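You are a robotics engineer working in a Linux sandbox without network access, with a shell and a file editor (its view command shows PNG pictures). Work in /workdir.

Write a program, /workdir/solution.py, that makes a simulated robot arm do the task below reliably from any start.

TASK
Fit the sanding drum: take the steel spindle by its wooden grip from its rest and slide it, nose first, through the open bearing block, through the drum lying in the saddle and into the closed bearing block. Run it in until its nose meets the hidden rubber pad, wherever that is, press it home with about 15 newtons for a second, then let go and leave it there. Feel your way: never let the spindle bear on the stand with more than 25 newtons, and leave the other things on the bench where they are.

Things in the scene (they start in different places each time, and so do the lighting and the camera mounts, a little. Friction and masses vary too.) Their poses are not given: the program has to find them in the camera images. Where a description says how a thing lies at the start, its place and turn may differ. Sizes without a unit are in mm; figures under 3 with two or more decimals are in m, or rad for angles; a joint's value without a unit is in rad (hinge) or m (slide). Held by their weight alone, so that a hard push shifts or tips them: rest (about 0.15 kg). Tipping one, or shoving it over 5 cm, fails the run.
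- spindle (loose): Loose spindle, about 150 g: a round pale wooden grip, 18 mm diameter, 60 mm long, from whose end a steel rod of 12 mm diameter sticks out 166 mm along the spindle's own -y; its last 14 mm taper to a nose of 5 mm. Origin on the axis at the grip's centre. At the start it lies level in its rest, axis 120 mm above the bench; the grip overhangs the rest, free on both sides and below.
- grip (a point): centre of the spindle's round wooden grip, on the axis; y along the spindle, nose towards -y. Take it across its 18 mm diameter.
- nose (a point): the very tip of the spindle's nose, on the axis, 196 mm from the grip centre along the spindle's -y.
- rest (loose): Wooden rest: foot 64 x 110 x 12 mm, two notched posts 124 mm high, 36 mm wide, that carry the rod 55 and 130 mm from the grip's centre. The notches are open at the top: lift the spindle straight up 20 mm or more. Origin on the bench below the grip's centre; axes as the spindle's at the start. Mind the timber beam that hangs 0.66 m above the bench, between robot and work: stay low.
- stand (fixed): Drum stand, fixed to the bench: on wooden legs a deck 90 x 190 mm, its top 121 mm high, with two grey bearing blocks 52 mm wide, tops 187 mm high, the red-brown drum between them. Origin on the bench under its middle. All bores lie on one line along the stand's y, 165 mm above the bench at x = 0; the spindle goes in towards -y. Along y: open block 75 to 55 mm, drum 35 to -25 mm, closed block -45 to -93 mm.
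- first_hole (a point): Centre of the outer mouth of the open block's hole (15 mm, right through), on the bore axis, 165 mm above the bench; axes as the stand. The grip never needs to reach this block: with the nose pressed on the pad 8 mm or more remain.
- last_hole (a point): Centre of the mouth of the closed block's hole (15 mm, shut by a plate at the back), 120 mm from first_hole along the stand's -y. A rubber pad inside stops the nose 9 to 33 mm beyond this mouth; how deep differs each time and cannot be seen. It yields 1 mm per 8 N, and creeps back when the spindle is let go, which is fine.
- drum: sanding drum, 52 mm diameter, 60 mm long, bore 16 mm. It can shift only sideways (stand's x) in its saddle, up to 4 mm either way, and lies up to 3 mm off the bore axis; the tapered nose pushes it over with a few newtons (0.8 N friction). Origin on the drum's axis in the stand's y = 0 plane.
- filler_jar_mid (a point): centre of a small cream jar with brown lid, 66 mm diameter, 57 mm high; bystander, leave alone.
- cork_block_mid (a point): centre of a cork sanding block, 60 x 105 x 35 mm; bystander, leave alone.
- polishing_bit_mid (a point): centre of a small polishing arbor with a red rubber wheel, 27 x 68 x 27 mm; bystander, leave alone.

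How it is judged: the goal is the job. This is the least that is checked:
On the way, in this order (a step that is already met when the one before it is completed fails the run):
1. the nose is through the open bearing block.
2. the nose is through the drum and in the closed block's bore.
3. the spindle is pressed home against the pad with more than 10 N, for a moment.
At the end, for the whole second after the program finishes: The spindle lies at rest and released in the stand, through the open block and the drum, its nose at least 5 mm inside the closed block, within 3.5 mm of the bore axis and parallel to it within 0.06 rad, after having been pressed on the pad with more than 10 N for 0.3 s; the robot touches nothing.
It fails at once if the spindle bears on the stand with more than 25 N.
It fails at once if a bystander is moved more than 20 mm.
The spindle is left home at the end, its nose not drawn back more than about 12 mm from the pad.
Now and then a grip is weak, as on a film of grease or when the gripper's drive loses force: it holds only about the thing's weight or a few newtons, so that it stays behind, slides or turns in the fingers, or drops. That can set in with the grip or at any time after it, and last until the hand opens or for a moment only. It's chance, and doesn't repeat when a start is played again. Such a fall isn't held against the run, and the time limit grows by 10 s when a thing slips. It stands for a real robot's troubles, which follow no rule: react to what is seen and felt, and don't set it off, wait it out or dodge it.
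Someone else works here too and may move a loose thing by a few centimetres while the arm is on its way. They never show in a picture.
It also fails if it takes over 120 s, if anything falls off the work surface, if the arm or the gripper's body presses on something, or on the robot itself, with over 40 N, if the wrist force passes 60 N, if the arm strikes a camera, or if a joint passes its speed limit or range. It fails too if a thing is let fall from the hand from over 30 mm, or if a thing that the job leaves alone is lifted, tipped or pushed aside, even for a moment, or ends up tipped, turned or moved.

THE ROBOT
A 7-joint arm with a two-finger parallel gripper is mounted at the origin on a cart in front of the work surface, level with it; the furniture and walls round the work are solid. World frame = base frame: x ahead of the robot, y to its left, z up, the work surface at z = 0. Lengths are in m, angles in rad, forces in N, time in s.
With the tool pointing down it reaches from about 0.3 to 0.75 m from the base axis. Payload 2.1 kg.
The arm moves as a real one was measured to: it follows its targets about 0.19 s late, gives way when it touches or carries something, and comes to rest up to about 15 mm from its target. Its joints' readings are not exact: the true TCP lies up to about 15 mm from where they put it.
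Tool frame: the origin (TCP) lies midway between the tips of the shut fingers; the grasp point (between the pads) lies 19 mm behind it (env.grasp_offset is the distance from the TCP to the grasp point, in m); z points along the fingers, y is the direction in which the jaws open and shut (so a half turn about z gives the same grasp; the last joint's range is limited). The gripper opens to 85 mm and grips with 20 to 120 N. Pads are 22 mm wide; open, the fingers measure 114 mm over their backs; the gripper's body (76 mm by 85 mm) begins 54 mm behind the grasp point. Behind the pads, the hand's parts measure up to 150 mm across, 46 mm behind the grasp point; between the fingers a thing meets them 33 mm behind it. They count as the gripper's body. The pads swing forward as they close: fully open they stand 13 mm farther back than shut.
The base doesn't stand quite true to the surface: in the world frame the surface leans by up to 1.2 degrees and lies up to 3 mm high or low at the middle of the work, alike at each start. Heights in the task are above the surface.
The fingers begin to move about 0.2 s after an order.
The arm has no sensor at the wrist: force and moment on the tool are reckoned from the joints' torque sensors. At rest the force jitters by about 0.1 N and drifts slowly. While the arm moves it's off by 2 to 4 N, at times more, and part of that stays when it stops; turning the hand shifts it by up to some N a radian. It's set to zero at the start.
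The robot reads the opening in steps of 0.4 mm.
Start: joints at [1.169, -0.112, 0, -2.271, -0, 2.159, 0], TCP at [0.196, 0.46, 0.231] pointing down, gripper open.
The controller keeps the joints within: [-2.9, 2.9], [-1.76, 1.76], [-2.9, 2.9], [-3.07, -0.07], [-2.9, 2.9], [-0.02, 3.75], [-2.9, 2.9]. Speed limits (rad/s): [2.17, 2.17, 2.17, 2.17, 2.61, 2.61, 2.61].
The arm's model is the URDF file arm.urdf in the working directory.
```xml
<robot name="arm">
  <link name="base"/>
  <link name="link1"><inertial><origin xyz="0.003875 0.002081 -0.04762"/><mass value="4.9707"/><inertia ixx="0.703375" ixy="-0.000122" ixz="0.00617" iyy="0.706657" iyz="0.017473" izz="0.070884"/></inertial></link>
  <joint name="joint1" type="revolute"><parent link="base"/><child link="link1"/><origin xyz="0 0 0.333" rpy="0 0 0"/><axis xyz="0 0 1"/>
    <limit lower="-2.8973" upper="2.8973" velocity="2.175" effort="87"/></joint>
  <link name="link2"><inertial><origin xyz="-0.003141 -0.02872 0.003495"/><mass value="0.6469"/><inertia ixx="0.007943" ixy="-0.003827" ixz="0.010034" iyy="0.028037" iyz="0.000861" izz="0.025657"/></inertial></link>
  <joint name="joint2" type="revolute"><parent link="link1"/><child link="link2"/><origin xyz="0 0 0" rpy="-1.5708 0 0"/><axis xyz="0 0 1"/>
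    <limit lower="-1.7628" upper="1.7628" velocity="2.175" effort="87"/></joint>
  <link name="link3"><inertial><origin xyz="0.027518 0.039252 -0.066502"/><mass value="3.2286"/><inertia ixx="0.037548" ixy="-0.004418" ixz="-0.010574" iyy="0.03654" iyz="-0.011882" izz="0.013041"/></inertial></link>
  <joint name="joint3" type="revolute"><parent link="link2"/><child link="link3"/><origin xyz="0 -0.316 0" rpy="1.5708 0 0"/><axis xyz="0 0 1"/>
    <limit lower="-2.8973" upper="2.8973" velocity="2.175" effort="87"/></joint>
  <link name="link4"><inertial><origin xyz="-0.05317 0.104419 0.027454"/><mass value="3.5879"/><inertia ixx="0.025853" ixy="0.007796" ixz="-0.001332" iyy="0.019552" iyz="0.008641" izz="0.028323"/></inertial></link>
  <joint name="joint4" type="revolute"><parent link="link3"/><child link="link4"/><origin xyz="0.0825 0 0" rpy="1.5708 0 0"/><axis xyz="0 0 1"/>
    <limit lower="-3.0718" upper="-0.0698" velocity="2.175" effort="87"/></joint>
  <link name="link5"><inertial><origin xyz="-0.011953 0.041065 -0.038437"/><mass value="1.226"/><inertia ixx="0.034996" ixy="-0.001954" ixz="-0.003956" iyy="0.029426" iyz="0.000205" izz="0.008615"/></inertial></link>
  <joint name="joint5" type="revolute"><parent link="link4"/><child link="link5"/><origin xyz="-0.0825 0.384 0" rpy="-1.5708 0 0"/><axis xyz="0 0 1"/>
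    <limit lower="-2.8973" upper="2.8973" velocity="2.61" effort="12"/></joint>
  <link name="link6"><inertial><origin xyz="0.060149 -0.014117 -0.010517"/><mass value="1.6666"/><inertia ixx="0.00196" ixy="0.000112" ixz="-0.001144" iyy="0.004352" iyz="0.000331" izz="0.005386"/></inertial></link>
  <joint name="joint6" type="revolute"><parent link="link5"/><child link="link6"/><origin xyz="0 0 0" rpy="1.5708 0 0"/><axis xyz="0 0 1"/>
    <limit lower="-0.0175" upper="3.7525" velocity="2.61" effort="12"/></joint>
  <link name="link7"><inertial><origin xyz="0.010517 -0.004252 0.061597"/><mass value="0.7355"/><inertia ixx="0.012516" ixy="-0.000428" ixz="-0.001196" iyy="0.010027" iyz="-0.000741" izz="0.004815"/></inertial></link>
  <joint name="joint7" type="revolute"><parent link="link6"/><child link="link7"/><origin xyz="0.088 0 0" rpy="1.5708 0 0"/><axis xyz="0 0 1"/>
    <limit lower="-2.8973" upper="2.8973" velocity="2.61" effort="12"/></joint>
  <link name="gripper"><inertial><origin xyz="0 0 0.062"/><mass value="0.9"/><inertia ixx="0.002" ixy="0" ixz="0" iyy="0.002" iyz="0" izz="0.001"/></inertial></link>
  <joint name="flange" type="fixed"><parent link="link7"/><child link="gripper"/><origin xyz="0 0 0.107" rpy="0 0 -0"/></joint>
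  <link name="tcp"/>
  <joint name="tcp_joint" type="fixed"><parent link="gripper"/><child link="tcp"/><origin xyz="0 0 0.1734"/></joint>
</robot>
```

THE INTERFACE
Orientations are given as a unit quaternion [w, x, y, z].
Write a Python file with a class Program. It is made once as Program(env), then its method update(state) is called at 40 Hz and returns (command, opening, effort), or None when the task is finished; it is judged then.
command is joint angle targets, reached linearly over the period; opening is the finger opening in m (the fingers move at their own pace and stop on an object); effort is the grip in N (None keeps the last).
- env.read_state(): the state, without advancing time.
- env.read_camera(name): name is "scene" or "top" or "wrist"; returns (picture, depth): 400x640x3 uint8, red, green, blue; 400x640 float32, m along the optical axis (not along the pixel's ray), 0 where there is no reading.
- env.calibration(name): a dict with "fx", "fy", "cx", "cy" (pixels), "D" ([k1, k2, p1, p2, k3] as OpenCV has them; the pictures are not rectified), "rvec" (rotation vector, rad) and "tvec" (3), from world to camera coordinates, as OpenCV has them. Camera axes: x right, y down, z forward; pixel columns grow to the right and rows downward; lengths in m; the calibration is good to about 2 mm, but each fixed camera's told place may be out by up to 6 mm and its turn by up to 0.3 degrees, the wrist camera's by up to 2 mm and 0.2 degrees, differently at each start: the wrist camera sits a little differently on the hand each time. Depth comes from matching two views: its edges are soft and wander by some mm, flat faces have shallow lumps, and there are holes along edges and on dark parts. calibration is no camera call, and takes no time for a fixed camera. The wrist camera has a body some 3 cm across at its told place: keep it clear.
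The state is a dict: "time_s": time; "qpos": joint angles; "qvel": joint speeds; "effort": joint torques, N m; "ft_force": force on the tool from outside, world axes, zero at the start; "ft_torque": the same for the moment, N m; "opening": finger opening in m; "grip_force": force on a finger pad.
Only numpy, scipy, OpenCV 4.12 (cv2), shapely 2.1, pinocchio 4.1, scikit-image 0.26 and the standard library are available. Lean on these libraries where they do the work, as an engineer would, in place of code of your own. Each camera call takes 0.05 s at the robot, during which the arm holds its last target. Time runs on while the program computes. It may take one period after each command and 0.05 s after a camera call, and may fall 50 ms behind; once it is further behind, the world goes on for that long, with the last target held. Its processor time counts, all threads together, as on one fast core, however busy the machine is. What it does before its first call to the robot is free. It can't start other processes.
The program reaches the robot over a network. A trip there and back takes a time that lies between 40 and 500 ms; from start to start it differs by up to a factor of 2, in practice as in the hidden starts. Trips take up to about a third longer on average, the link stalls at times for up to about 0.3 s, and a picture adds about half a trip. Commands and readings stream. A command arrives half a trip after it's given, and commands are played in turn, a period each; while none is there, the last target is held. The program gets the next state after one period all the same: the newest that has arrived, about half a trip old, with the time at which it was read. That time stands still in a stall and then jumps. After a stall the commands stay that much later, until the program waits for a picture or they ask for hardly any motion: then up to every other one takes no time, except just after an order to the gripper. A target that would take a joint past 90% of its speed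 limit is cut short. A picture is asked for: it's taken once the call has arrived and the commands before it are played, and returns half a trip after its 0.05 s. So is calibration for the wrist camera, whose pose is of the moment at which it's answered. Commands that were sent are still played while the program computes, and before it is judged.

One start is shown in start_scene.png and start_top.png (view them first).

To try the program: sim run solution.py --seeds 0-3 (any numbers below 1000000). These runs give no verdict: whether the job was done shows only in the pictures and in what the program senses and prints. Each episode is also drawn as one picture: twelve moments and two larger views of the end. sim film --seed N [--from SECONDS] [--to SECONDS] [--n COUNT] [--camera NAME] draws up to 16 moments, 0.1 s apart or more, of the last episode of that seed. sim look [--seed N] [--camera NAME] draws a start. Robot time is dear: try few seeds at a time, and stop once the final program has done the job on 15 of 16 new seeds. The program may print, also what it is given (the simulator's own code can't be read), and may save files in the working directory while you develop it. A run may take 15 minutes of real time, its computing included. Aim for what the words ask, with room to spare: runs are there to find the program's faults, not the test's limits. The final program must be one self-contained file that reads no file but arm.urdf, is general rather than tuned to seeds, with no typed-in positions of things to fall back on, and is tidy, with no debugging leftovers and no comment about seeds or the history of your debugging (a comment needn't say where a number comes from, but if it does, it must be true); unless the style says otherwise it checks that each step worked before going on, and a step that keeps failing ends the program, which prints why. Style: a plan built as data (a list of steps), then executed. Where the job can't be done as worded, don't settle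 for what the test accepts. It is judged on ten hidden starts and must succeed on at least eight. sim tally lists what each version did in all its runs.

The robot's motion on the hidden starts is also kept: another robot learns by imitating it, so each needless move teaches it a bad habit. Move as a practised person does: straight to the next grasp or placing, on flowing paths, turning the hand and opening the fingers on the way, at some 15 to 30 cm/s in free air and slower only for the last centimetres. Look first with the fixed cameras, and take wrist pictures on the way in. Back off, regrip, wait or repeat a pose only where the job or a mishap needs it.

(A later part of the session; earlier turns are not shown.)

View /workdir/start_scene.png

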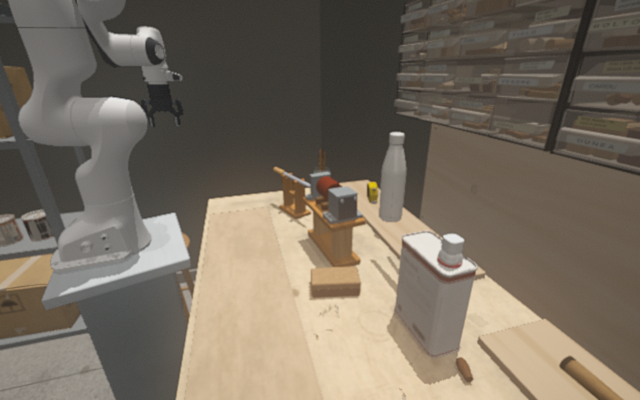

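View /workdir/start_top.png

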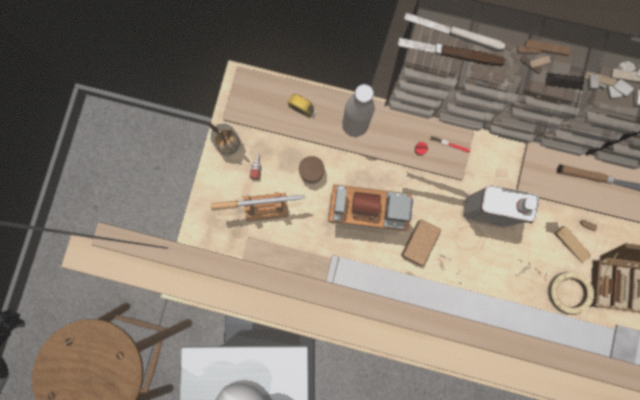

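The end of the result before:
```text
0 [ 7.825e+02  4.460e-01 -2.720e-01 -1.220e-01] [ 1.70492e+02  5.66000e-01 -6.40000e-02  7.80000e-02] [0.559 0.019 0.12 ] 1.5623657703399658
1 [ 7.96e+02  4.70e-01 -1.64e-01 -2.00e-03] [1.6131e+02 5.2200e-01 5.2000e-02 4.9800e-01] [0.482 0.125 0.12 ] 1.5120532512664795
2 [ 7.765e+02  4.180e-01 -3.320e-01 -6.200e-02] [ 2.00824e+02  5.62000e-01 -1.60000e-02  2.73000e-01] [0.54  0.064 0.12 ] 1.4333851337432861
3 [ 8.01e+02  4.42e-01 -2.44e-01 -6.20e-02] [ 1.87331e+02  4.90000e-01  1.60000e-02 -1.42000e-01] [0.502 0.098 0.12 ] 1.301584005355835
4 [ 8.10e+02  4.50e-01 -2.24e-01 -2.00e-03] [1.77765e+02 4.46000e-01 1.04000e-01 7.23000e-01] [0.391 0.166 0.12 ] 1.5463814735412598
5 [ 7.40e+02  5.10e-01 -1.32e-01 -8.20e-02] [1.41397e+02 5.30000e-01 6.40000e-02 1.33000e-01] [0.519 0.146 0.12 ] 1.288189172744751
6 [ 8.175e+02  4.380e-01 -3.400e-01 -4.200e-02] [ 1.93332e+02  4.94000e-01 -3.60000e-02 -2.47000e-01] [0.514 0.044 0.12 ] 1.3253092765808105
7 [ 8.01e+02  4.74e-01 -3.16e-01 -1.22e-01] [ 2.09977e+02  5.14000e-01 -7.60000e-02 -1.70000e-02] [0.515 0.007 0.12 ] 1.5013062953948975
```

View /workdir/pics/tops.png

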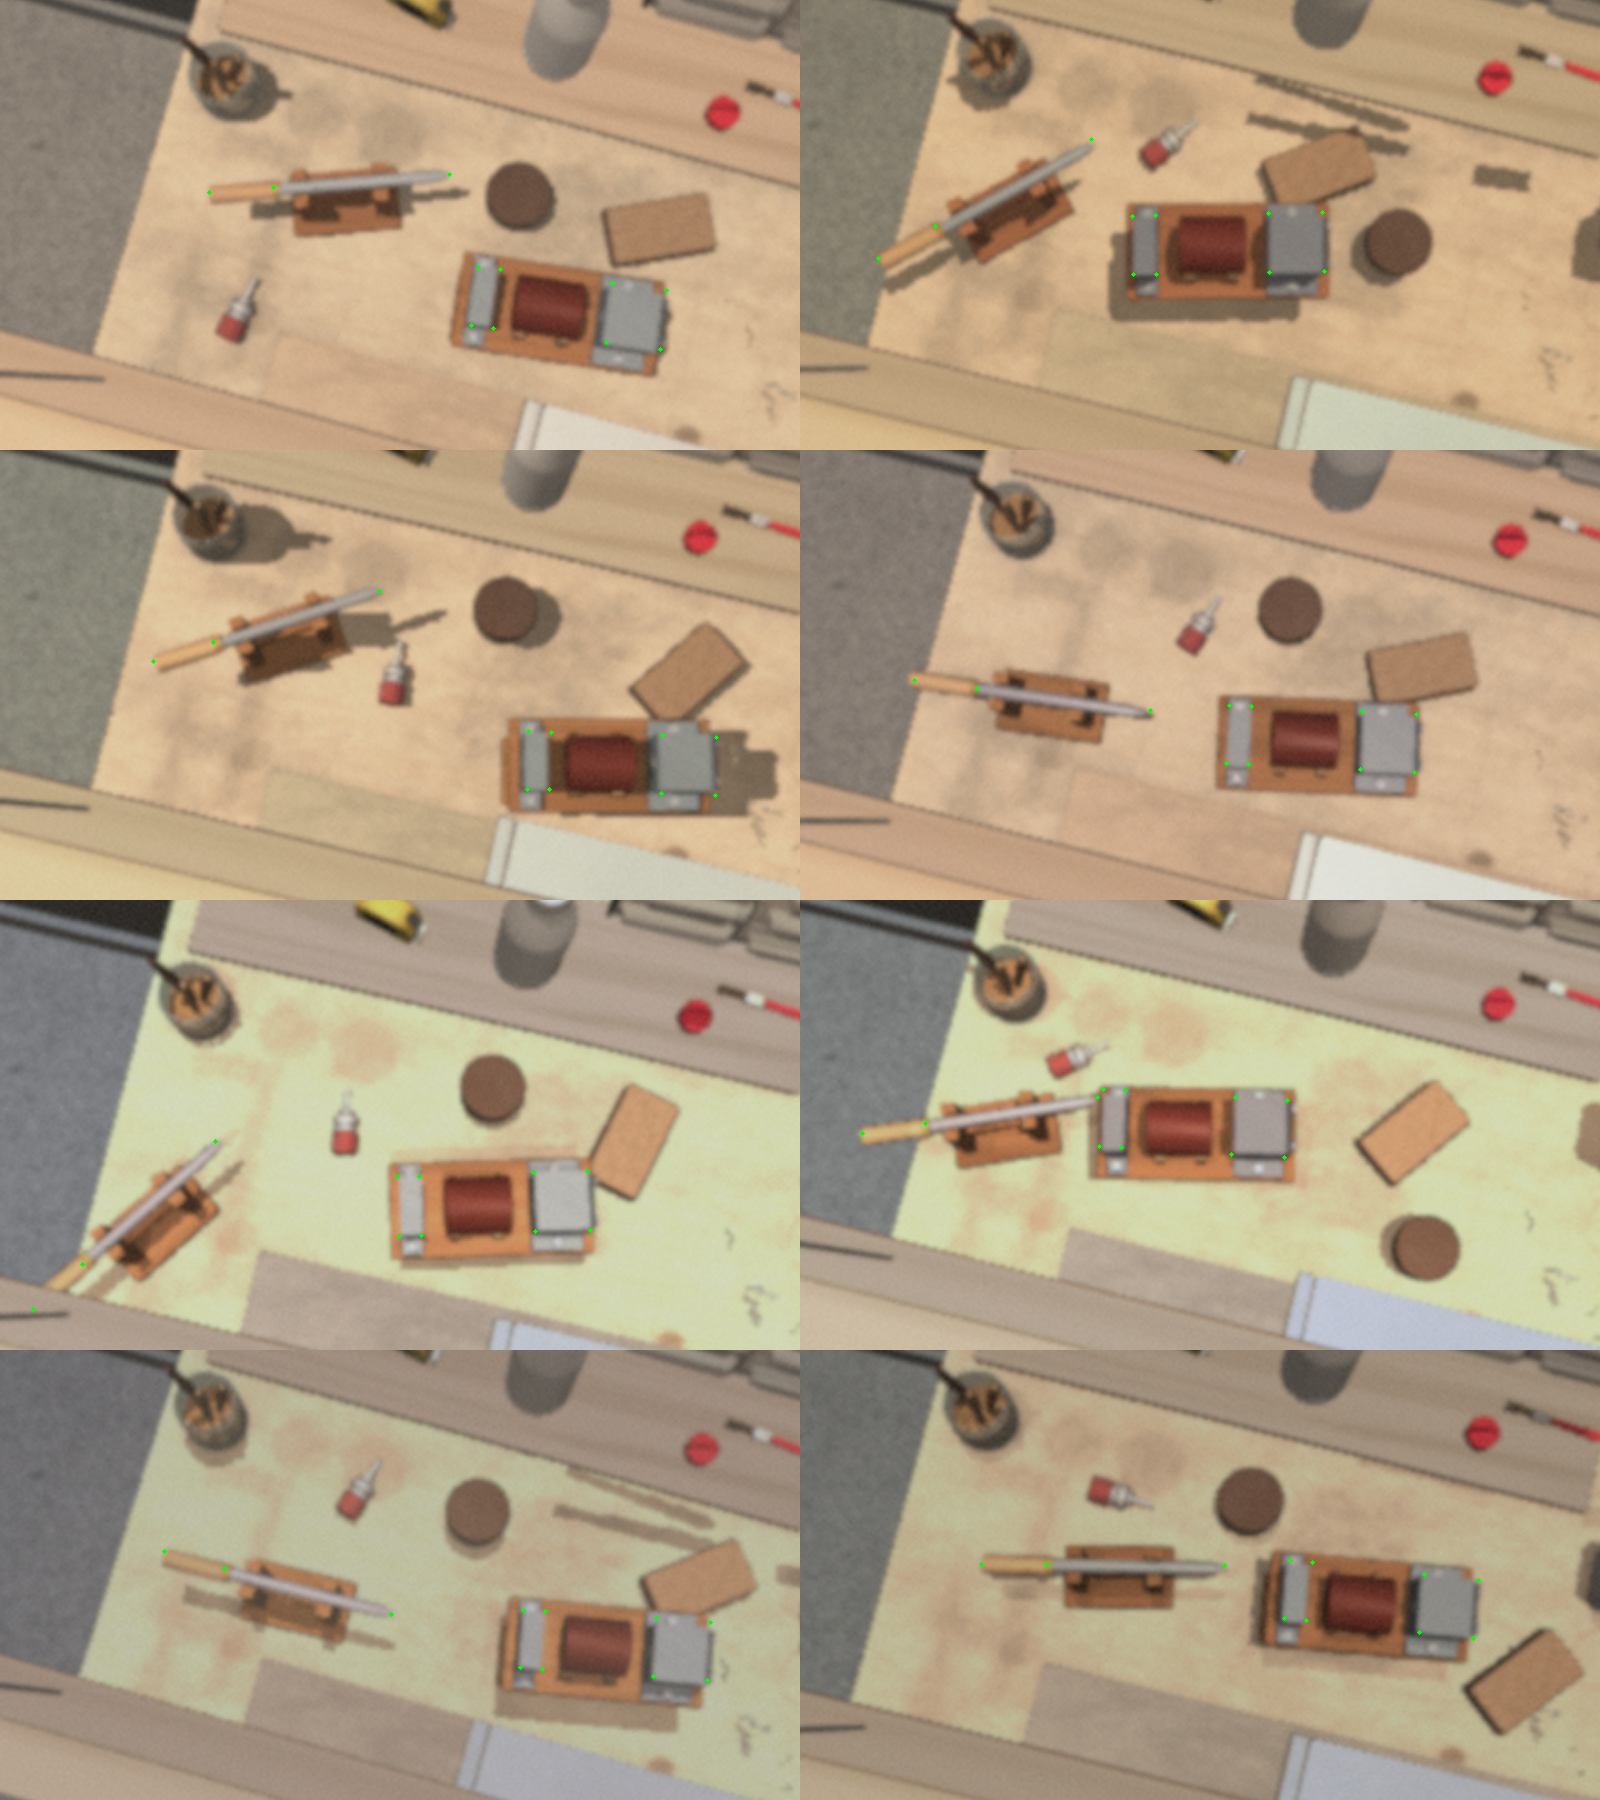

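```bash
cd /workdir; cat dev/base.py > dev/e1.py; cat >> dev/e1.py <<'E'
import pickle
m=pin.buildModelFromUrdf('arm.urdf'); da=m.createData(); F=m.getFrameId('tcp')
def fk(q):
    pin.framesForwardKinematics(m,da,q); return da.oMf[F].copy()
def ik(T,q,n=4):
    for i in range(n):
        J=pin.computeFrameJacobian(m,da,q,F,pin.LOCAL_WORLD_ALIGNED); M=fk(q)
        e=np.r_[T.translation-M.translation,pin.log3(T.rotation@M.rotation.T)]
        q=q+J.T@np.linalg.solve(J@J.T+1e-4*np.eye(6),e)
    return q
th=np.radians(62); n=np.array([0,-1.,0]); z=np.sin(th)*n-np.cos(th)*UP; x=-(np.cos(th)*n+np.sin(th)*UP)
HOLD=pin.SE3(np.c_[x,np.cross(z,x),z],.0187*z)
class Program:
    def __init__(s,env):
        s.env=env; s.log=[]; s.pics=[]; s.g=s.run(); s.op=.05
    def update(s,st):
        s.st=st
        r=next(s.g,None)
        if r is None:
            pickle.dump(dict(log=s.log,pics=s.pics,stand=s.stand.homogeneous,sp=s.sp.homogeneous),open('data/e1_%d.pkl'%abs(s.stand.translation[1]*1000),'wb')); return None
        s.log.append((st,r.copy(),s.tag)); return r,s.op,60
    def move(s,T,dur,tag):
        s.tag=tag
        A=fk(s.q); N=int(dur*40); w=pin.log3(A.rotation.T@T.rotation)
        for i in range(1,N+1):
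            u=i/N; u=u**3*(10-15*u+6*u*u) if dur<3.5 else u
            s.q=ik(pin.SE3(A.rotation@pin.exp3(w*u),A.translation+u*(T.translation-A.translation)),s.q); yield s.q
    def wait(s,d):
        s.tag='wait'
        for i in range(int(d*40)): yield s.q
    def pic(s):
        a=s.env.read_camera('wrist'); st=s.env.read_state(); s.pics.append(a+(s.env.calibration('wrist'),st))
    def run(s):
        s.q=s.st['qpos'].copy()
        s.stand,s.sp,_,_=survey(View(*s.env.read_camera('top'),s.env.calibration('top')))
        yield from s.move(s.sp*frame([0,.05,.07],0)*HOLD,2.4,'go')
        yield from s.wait(1.2); s.pic()
        P=s.stand*frame([0,.075+.196+.035,.195],0)
        yield from s.move(P*HOLD,1.5,'pre')
        yield from s.wait(1.2); s.pic()
        for d in ([.002,0,0],[.004,0,0],[.008,0,0],[0,0,0],[0,0,.002],[0,0,.004],[0,0,.008],[0,0,0]):
            yield from s.move(P*frame(d,0)*HOLD,.2,'step'); yield from s.wait(.8)
        yield from s.move(P*frame([0,-.17,0],0)*HOLD,4,'ins')
        yield from s.wait(1.2); s.pic()
E
sim run dev/e1.py --seeds 0,1; ls data pics . 
```

```text
seed 0: ran (24.16 s, 0.52 s of it while the program computed)
  peaks (forces smoothed over 0.04 s; joint_speed as a share of its limit): {'wrist_N': 0.8, 'joint_speed': 0.26}
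seed 1: ran (23.72 s, 0.38 s of it while the program computed)
  peaks (forces smoothed over 0.04 s; joint_speed as a share of its limit): {'wrist_N': 0.58, 'joint_speed': 0.31}
seed 0 drawn, picture: /workdir/pics/film_10_0.png
seed 1 drawn, picture: /workdir/pics/film_10_1.png
2 run
.:
arm.urdf
data
dev
pics
start_scene.png
start_top.png

data:
e1_163.pkl
e1_271.pkl
s0.pkl
s1.pkl
s2.pkl
s3.pkl
s4.pkl
s5.pkl
s6.pkl
s7.pkl

pics:
dep.png
film_10_0.png
film_10_1.png
map.png
tops.png
```

```bash
cd /workdir; cat > dev/plot.py <<'E'
import numpy as np, cv2
COL=[(0,0,220),(0,160,0),(220,0,0),(0,160,200),(200,0,200),(160,160,0),(0,0,0)]
def plot(t,Y,title,W=1500,H=260,lim=None):
    Y=np.asarray(Y).reshape(len(t),-1); im=np.full((H,W,3),255,np.uint8)
    lo,hi=lim or (np.nanmin(Y),np.nanmax(Y)); hi+=1e-9; t0,t1=t[0],t[-1]
    for s in np.arange(np.ceil(t0),t1): x=int((s-t0)/(t1-t0)*(W-60))+55; cv2.line(im,(x,0),(x,H),(225,)*3); cv2.putText(im,'%d'%s,(x,H-3),0,.4,(0,0,0))
    for v in np.linspace(lo,hi,7): y=int((hi-v)/(hi-lo)*(H-30))+10; cv2.line(im,(50,y),(W,y),(225,)*3); cv2.putText(im,'%.3g'%v,(0,y+4),0,.4,(0,0,0))
    for k in range(Y.shape[1]):
        p=np.c_[(np.asarray(t)-t0)/(t1-t0)*(W-60)+55,(hi-np.clip(Y[:,k],lo,hi))/(hi-lo)*(H-30)+10].astype(np.int32); cv2.polylines(im,[p],False,COL[k%7],1,cv2.LINE_AA)
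    cv2.putText(im,title,(70,22),0,.55,(0,0,0)); return im
E
cat > dev/v5.py <<'E'
import sys; sys.path.insert(0,'dev')
from e1 import *; from plot import *
d=pickle.load(open('data/e1_271.pkl','rb')); L=d['log']
t=np.array([l[0]['time_s'] for l in L]); q=np.array([l[0]['qpos'] for l in L]); c=np.array([l[1] for l in L])
A=[fk(x) for x in q]; B=[fk(x) for x in c]
e=np.array([a.translation-b.translation for a,b in zip(A,B)])*1e3; r=np.array([pin.log3(a.rotation@b.rotation.T) for a,b in zip(A,B)])*1e3
cv2.imwrite('pics/p.png',np.vstack([plot(t,e,'pos err mm rgb=xyz',lim=(-15,15)),plot(t,r,'rot err mrad',lim=(-45,45)),plot(t,(q-c)*1e3,'q err',lim=(-30,30)),plot(t,[l[0]['ft_force'] for l in L],'F'),plot(t,[l[0]['ft_torque'] for l in L],'M'),plot(t,[l[0]['qvel'] for l in L],'qd',lim=(-.06,.06))]))
rows=[]
for f in ('271','163'):
    d=pickle.load(open(f'data/e1_{f}.pkl','rb'))
    for im,dep,cal,st in d['pics'][:2]:
        dv=cv2.applyColorMap(np.uint8(np.clip((dep-.05)/.5,0,1)*255),cv2.COLORMAP_TURBO); dv[dep==0]=0
        rows.append(np.hstack([im[...,::-1],dv]))
cv2.imwrite('pics/w.png',np.vstack(rows))
E
python dev/v5.py
```

View /workdir/pics/p.png

View /workdir/pics/w.png

View /workdir/pics/film_10_0.png

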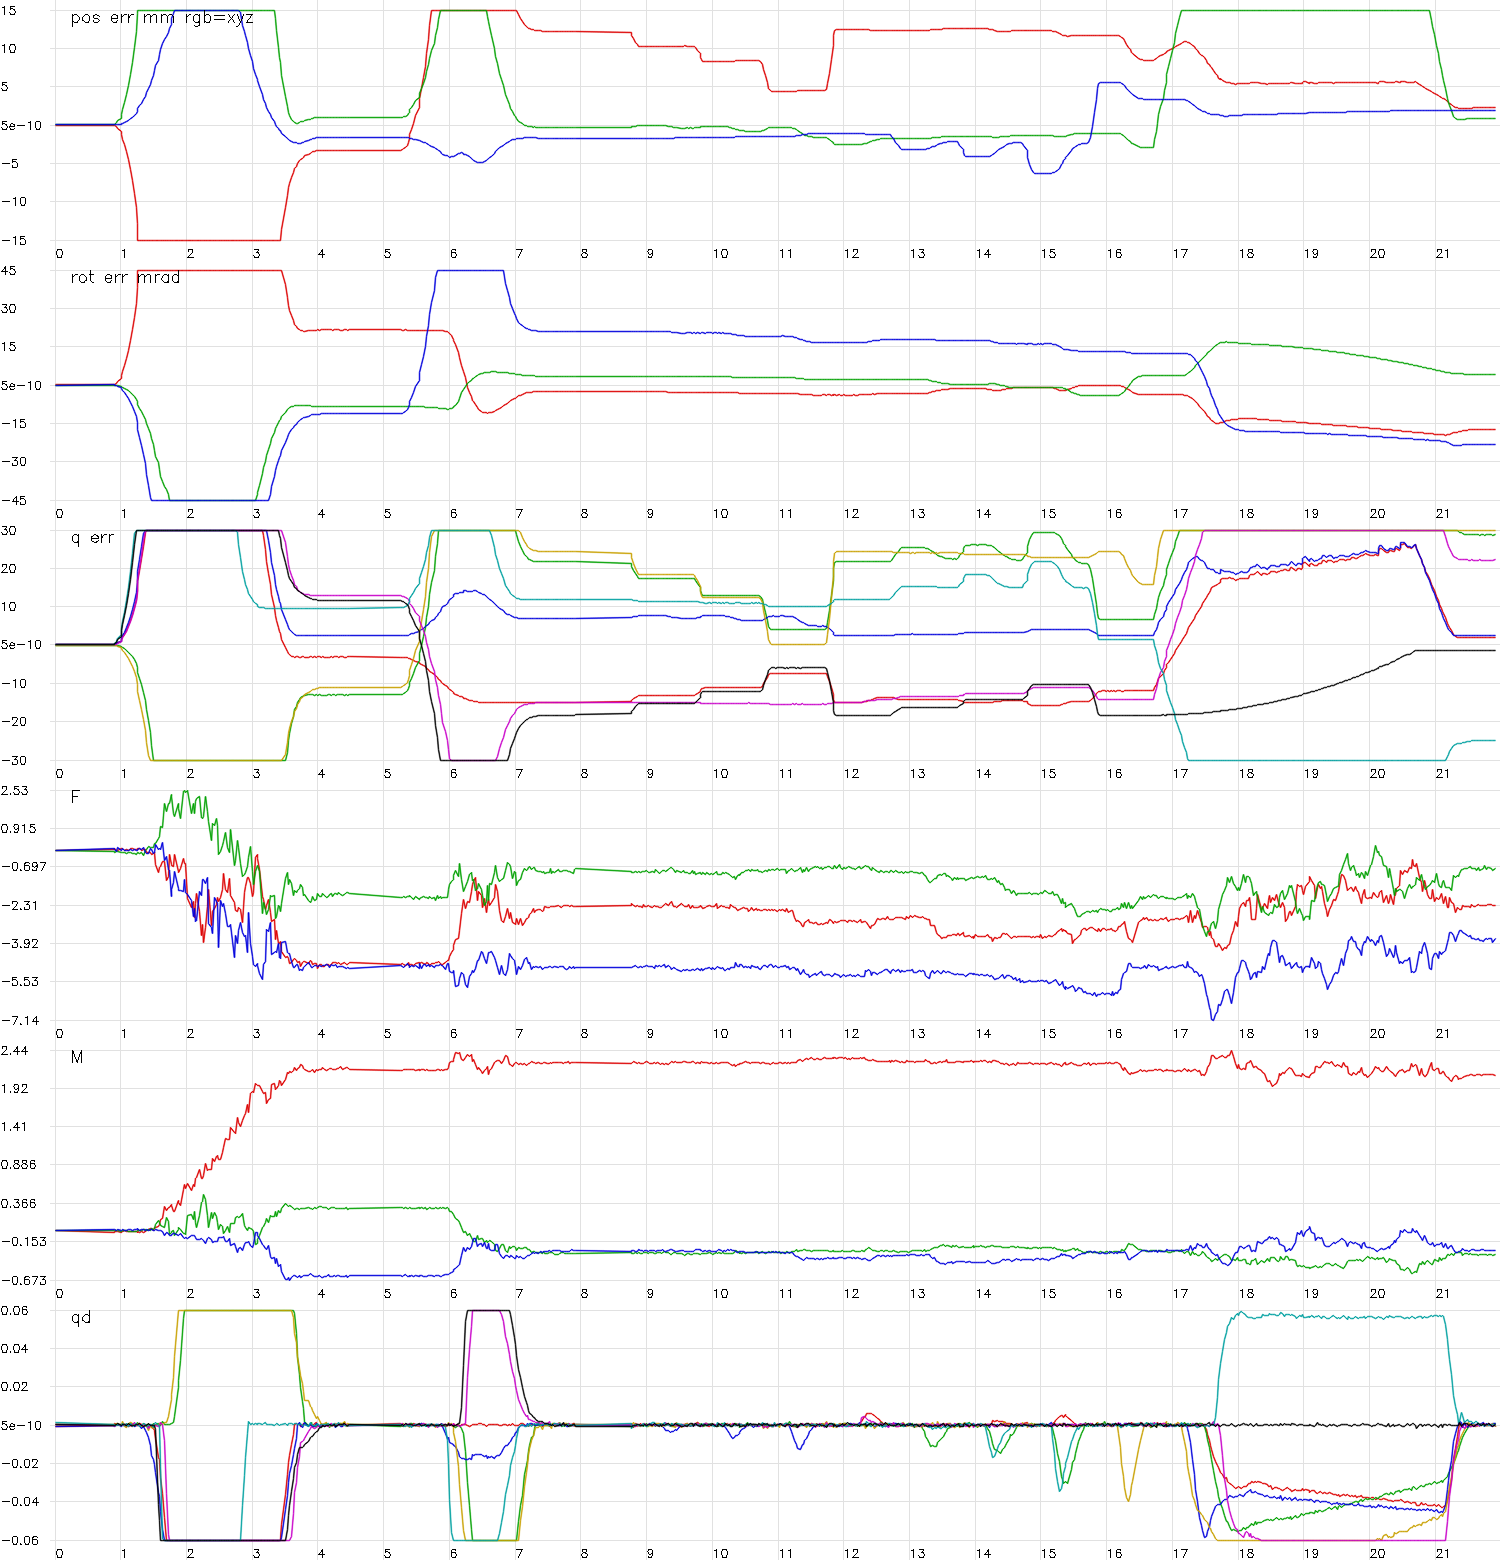

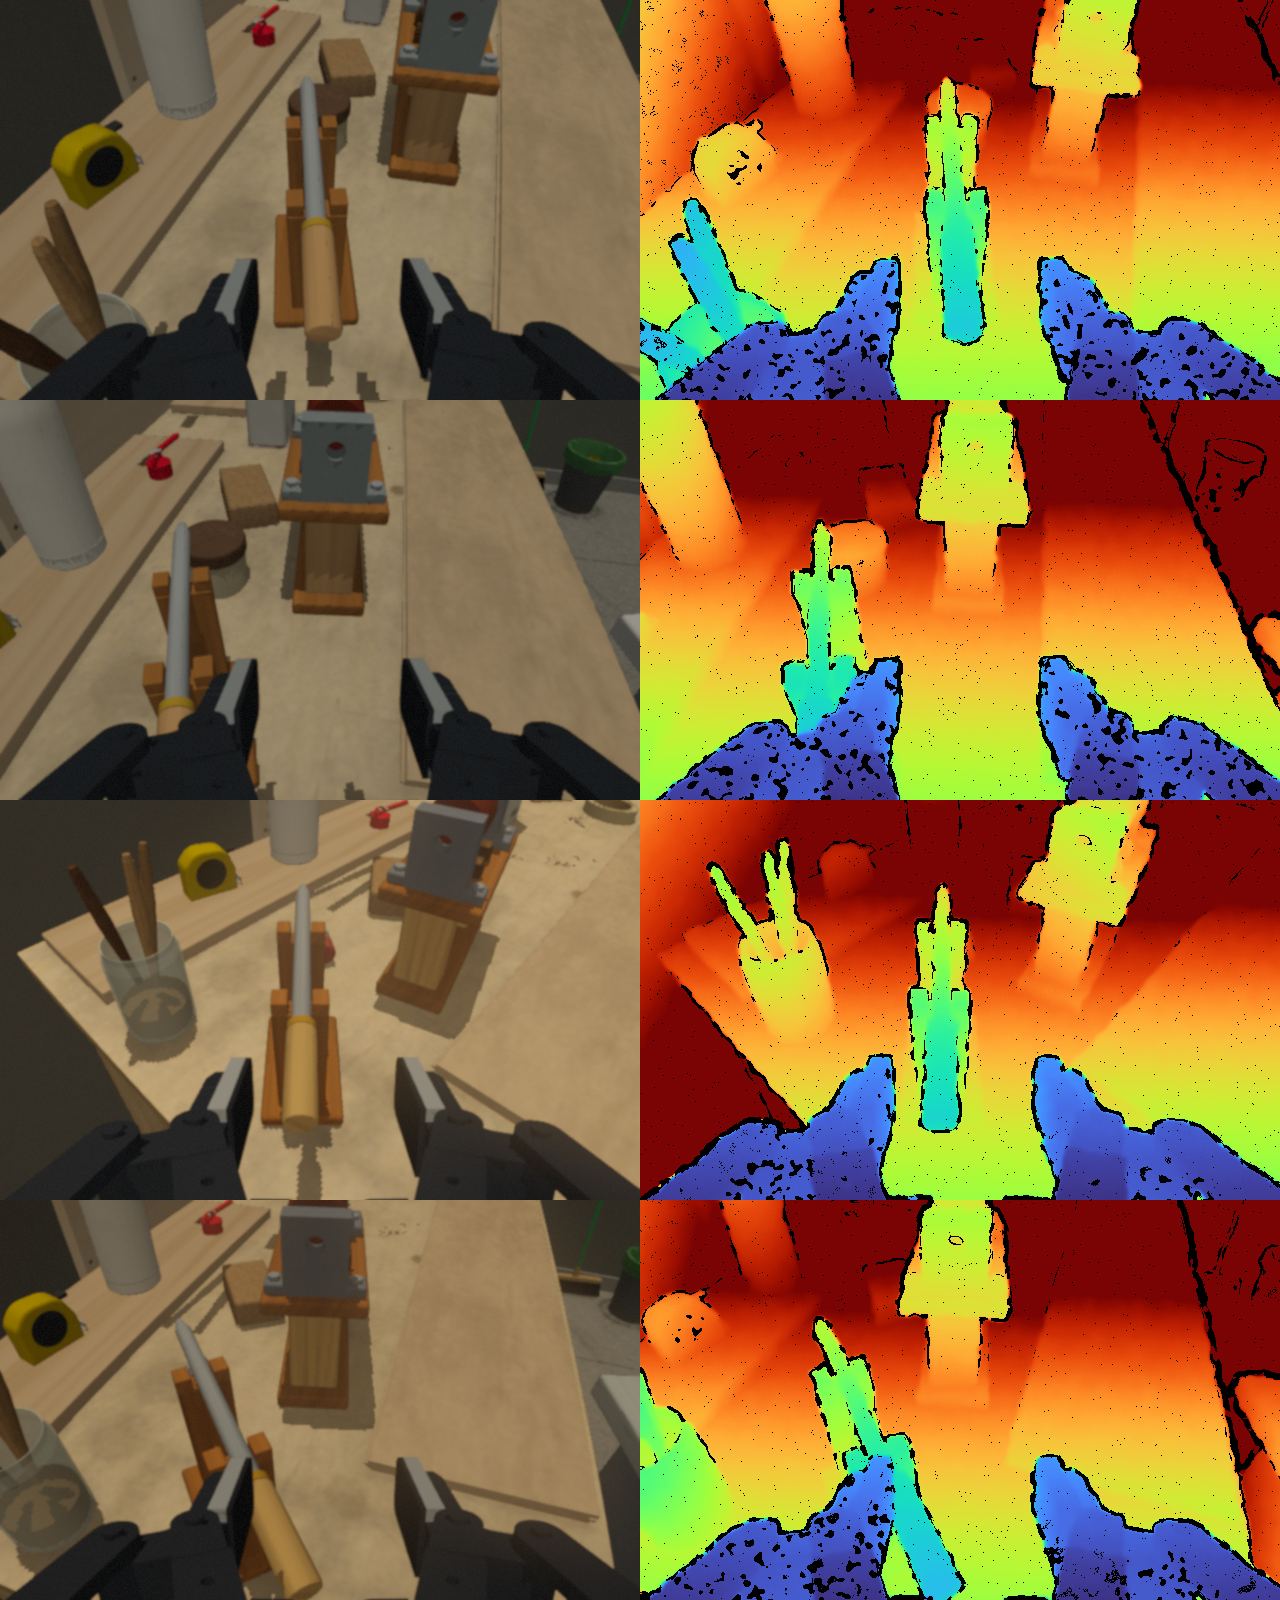

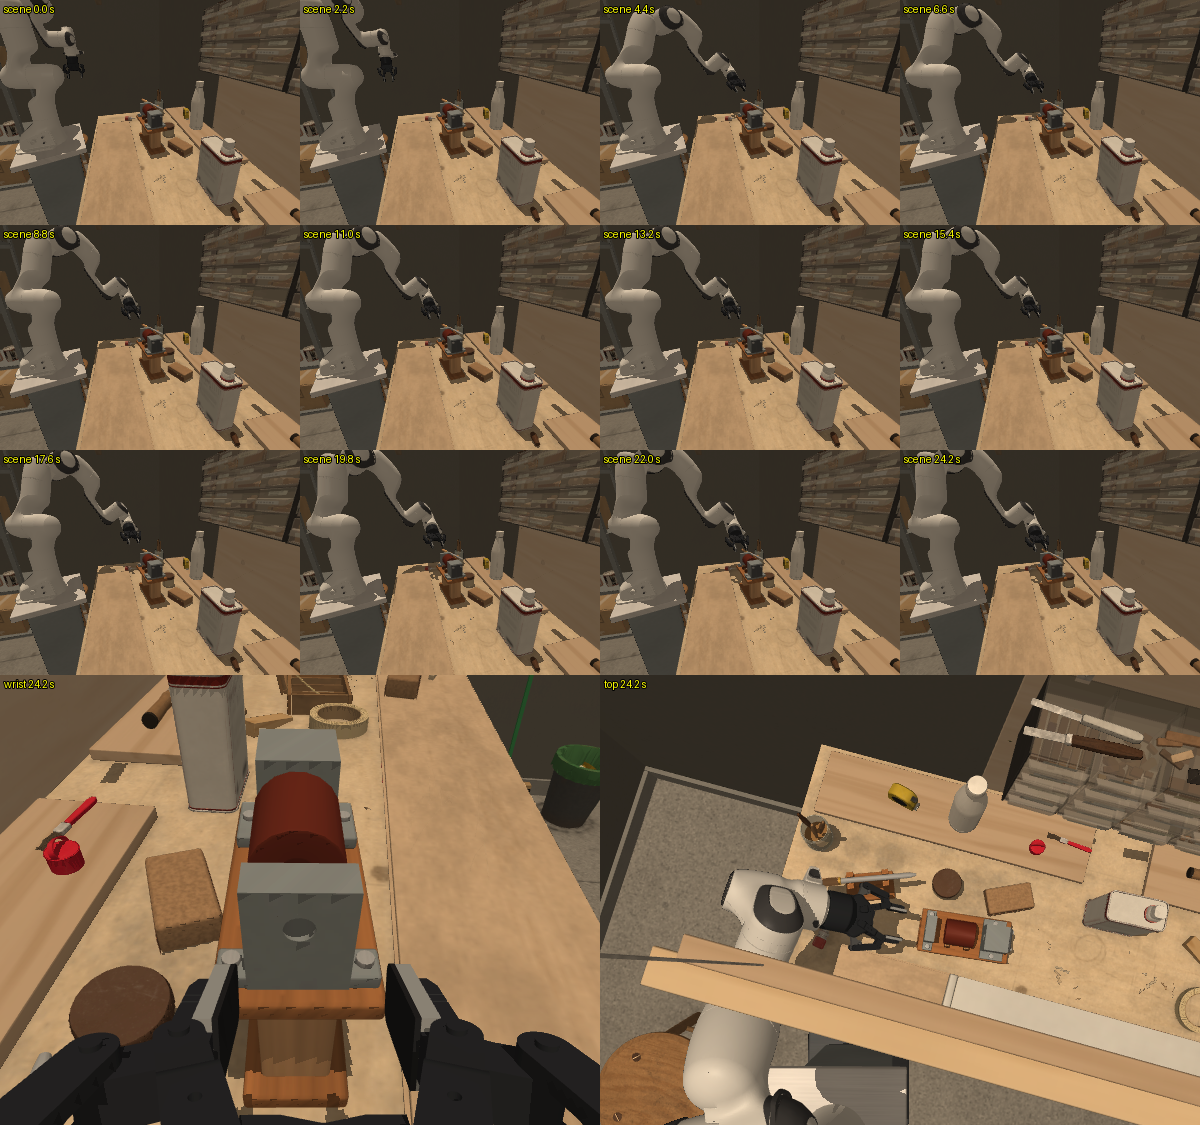

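```bash
cd /workdir; cat > dev/v6.py <<'E'
import sys; sys.path.insert(0,'dev')
from e1 import *; from plot import *
np.set_printoptions(precision=3,suppress=True,linewidth=200)
for f in ('271','163'):
  d=pickle.load(open(f'data/e1_{f}.pkl','rb')); L=d['log']
  t=np.array([l[0]['time_s'] for l in L]); q=np.array([l[0]['qpos'] for l in L]); c=np.array([l[1] for l in L]); qd=np.array([l[0]['qvel'] for l in L]); ef=np.array([l[0]['effort'] for l in L])
  dt=np.diff(t); print([(i,round(t[i],3),round(x,3)) for i,x in enumerate(dt) if abs(x-.025)>.002][:80])
  g=np.array([pin.computeGeneralizedGravity(m,da,x).copy() for x in q])
  Kq=np.diag([40,30,50,25,35,25,10.]); 
  def K(x,kx):
    J=pin.computeFrameJacobian(m,da,x,m.getFrameId('gripper'),pin.LOCAL_WORLD_ALIGNED); return Kq+J.T@np.diag([kx]*3+[15]*3)@J
  if f=='271':
    cv2.imwrite('pics/p.png',np.vstack([plot(t,ef-g,'effort-g',H=400)]+[plot(t,[K(x,kx)@(y-x) for x,y in zip(q,c)],'K e %d'%kx,lim=(-3,3),H=400) for kx in (400,750)]))
  for tt in (4.3,7.7,21.8):
    i=min(np.searchsorted(t,tt),len(t)-1); print(tt,(c-q)[i]*1e3,K(q[i],400)@(c-q)[i],K(q[i],750)@(c-q)[i])
E
python dev/v6.py
```

View /workdir/pics/p.png

```text
[(0, np.float64(0.0), np.float64(0.9)), (1, np.float64(0.9), np.float64(0.008)), (4, np.float64(0.958), np.float64(0.05)), (5, np.float64(1.008), np.float64(0.0)), (9, np.float64(1.083), np.float64(0.042)), (11, np.float64(1.15), np.float64(0.033)), (14, np.float64(1.233), np.float64(0.017)), (15, np.float64(1.25), np.float64(0.008)), (17, np.float64(1.283), np.float64(0.033)), (18, np.float64(1.317), np.float64(0.033)), (20, np.float64(1.375), np.float64(0.017)), (22, np.float64(1.417), np.float64(0.033)), (24, np.float64(1.475), np.float64(0.017)), (25, np.float64(1.492), np.float64(0.017)), (27, np.float64(1.533), np.float64(0.042)), (28, np.float64(1.575), np.float64(0.008)), (31, np.float64(1.633), np.float64(0.033)), (32, np.float64(1.667), np.float64(0.033)), (34, np.float64(1.725), np.float64(0.017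)), (36, np.float64(1.767), np.float64(0.008)), (39, np.float64(1.825), np.float64(0.05)), (40, np.float64(1.875), np.float64(0.008)), (42, np.float64(1.908), np.float64(0.042)), (44, np.float64(1.975), np.float64(0.0)), (45, np.float64(1.975), np.float64(0.017)), (47, np.float64(2.017), np.float64(0.067)), (49, np.float64(2.108), np.float64(0.008)), (50, np.float64(2.117), np.float64(0.017)), (52, np.float64(2.158), np.float64(0.042)), (55, np.float64(2.25), np.float64(0.017)), (59, np.float64(2.342), np.float64(0.033)), (61, np.float64(2.4), np.float64(0.033)), (62, np.float64(2.433), np.float64(0.017)), (63, np.float64(2.45), np.float64(0.017)), (65, np.float64(2.492), np.float64(0.033)), (67, np.float64(2.55), np.float64(0.017)), (69, np.float64(2.592), np.float64(0.033)), (71, np.float64(2.65), np.float64(0.0)), (73, np.float64(2.675), np.float64(0.058)), (74, np.float64(2.733), np.float64(0.017)), (76, np.float64(2.775), np.float64(0.017)), (78, np.float64(2.817), np.float64(0.042)), (80, np.float64(2.883), np.float64(0.017)), (88, np.float64(3.075), np.float64(0.008)), (90, np.float64(3.108), np.float64(0.042)), (97, np.float64(3.3), np.float64(0.033)), (99, np.float64(3.358), np.float64(0.017)), (101, np.float64(3.4), np.float64(0.017)), (102, np.float64(3.417), np.float64(0.008)), (104, np.float64(3.45), np.float64(0.05)), (105, np.float64(3.5), np.float64(0.033)), (107, np.float64(3.558), np.float64(0.017)), (111, np.float64(3.65), np.float64(0.017)), (115, np.float64(3.742), np.float64(0.017)), (116, np.float64(3.758), np.float64(0.017)), (118, np.float64(3.8), np.float64(0.05)), (119, np.float64(3.85), np.float64(0.033)), (120, np.float64(3.883), np.float64(0.017)), (130, np.float64(4.125), np.float64(0.033)), (132, np.float64(4.183), np.float64(0.017)), (136, np.float64(4.275), np.float64(0.017)), (138, np.float64(4.317), np.float64(0.033)), (140, np.float64(4.375), np.float64(0.033)), (142, np.float64(4.433), np.float64(0.017)), (144, np.float64(4.475),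 np.float64(0.783)), (150, np.float64(5.383), np.float64(0.008)), (151, np.float64(5.392), np.float64(0.008)), (153, np.float64(5.425), np.float64(0.033)), (155, np.float64(5.483), np.float64(0.058)), (156, np.float64(5.542), np.float64(0.008)), (158, np.float64(5.575), np.float64(0.033)), (162, np.float64(5.683), np.float64(0.017)), (164, np.float64(5.725), np.float64(0.042)), (169, np.float64(5.867), np.float64(0.008)), (171, np.float64(5.9), np.float64(0.042)), (173, np.float64(5.967), np.float64(0.017)), (177, np.float64(6.058), np.float64(0.008)), (179, np.float64(6.092), np.float64(0.042)), (181, np.float64(6.158), np.float64(0.033)), (183, np.float64(6.217), np.float64(0.0))]
4.3 [  3.133  13.038  -2.368  11.148 -12.852  -9.614 -11.529] [ 0.261  0.987  0.003  0.117 -0.776 -0.294 -0.325] [ 0.231  1.228  0.03   0.178 -0.791 -0.197 -0.325]
7.7 [ 15.037 -21.765  -7.017 -24.376  14.994 -11.956  18.325] [ 0.861 -0.982 -0.14  -1.349  0.981 -0.762  0.376] [ 1.364 -1.209  0.303 -2.016  1.168 -1.056  0.376]
21.8 [ -2.022 -28.706  -2.357 -30.273 -22.151  24.963   1.54 ] [-0.103 -1.061 -0.116 -1.418 -0.789  0.736 -0.12 ] [-0.424 -1.05  -0.439 -2.119 -0.707  0.478 -0.12 ]
[(0, np.float64(0.0), np.float64(0.7)), (3, np.float64(0.75), np.float64(0.017)), (5, np.float64(0.792), np.float64(0.033)), (6, np.float64(0.825), np.float64(0.017)), (8, np.float64(0.867), np.float64(0.033)), (9, np.float64(0.9), np.float64(0.017)), (10, np.float64(0.917), np.float64(0.017)), (11, np.float64(0.933), np.float64(0.033)), (13, np.float64(0.992), np.float64(0.008)), (15, np.float64(1.025), np.float64(0.05)), (16, np.float64(1.075), np.float64(0.017)), (18, np.float64(1.117), np.float64(0.017)), (22, np.float64(1.208), np.float64(0.033)), (23, np.float64(1.242), np.float64(0.033)), (26, np.float64(1.325), np.float64(0.008)), (27, np.float64(1.333), np.float64(0.017)), (29, np.float64(1.375), np.float64(0.017)), (31, np.float64(1.417), np.float64(0.05)), (32, np.float64(1.467), np.float64(0.0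)), (33, np.float64(1.467), np.float64(0.058)), (35, np.float64(1.55), np.float64(0.017)), (36, np.float64(1.567), np.float64(0.033)), (43, np.float64(1.75), np.float64(0.017)), (45, np.float64(1.792), np.float64(0.033)), (46, np.float64(1.825), np.float64(0.017)), (47, np.float64(1.842), np.float64(0.017)), (48, np.float64(1.858), np.float64(0.033)), (51, np.float64(1.942), np.float64(0.033)), (55, np.float64(2.05), np.float64(0.017)), (57, np.float64(2.092), np.float64(0.033)), (58, np.float64(2.125), np.float64(0.017)), (65, np.float64(2.292), np.float64(0.033)), (66, np.float64(2.325), np.float64(0.017)), (78, np.float64(2.617), np.float64(0.033)), (80, np.float64(2.675), np.float64(0.017)), (82, np.float64(2.717), np.float64(0.033)), (83, np.float64(2.75), np.float64(0.017)), (87, np.float64(2.842), np.float64(0.033)), (88, np.float64(2.875), np.float64(0.017)), (89, np.float64(2.892), np.float64(0.017)), (91, np.float64(2.933), np.float64(0.033)), (100, np.float64(3.167), np.float64(0.033)), (102, np.float64(3.225), np.float64(0.017)), (107, np.float64(3.342), np.float64(0.017)), (112, np.float64(3.458), np.float64(0.042)), (117, np.float64(3.6), np.float64(0.0)), (118, np.float64(3.6), np.float64(0.017)), (120, np.float64(3.642), np.float64(0.042)), (122, np.float64(3.708), np.float64(0.042)), (123, np.float64(3.75), np.float64(0.017)), (127, np.float64(3.842), np.float64(0.033)), (128, np.float64(3.875), np.float64(0.017)), (129, np.float64(3.892), np.float64(0.017)), (131, np.float64(3.933), np.float64(0.033)), (139, np.float64(4.142), np.float64(0.033)), (140, np.float64(4.175), np.float64(0.017)), (144, np.float64(4.267), np.float64(0.733)), (146, np.float64(5.025), np.float64(0.033)), (149, np.float64(5.108), np.float64(0.017)), (151, np.float64(5.15), np.float64(0.033)), (152, np.float64(5.183), np.float64(0.017)), (154, np.float64(5.225), np.float64(0.017)), (156, np.float64(5.267), np.float64(0.017)), (158, np.float64(5.308), np.float64(0.033)), (159,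 np.float64(5.342), np.float64(0.033)), (161, np.float64(5.4), np.float64(0.008)), (165, np.float64(5.483), np.float64(0.042)), (166, np.float64(5.525), np.float64(0.033)), (169, np.float64(5.608), np.float64(0.017)), (171, np.float64(5.65), np.float64(0.017)), (173, np.float64(5.692), np.float64(0.033)), (179, np.float64(5.85), np.float64(0.033)), (181, np.float64(5.908), np.float64(0.008)), (183, np.float64(5.942), np.float64(0.042)), (184, np.float64(5.983), np.float64(0.008)), (186, np.float64(6.017), np.float64(0.033)), (187, np.float64(6.05), np.float64(0.033)), (189, np.float64(6.108), np.float64(0.017)), (191, np.float64(6.15), np.float64(0.033)), (192, np.float64(6.183), np.float64(0.017))]
4.3 [ -0.499  -0.821  -3.24  -13.459 -17.812  23.185  -5.426] [ 0.187  0.82   0.11  -1.218 -0.765  0.752 -0.324] [ 0.042  1.499  0.011 -1.926 -0.673  0.717 -0.324]
7.7 [  3.451  16.629  -0.943  18.35   19.737 -24.067   9.535] [ 0.166  1.059  0.041  0.199  0.983 -0.795  0.268] [ 0.545  1.445  0.468  0.093  1.056 -0.673  0.268]
21.8 [ -1.335 -27.56   -2.02  -30.794 -20.01   25.945  -7.655] [ 0.048 -1.026  0.024 -1.393 -0.775  0.746 -0.322] [-0.22  -1.096 -0.256 -1.995 -0.697  0.49  -0.322]
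```

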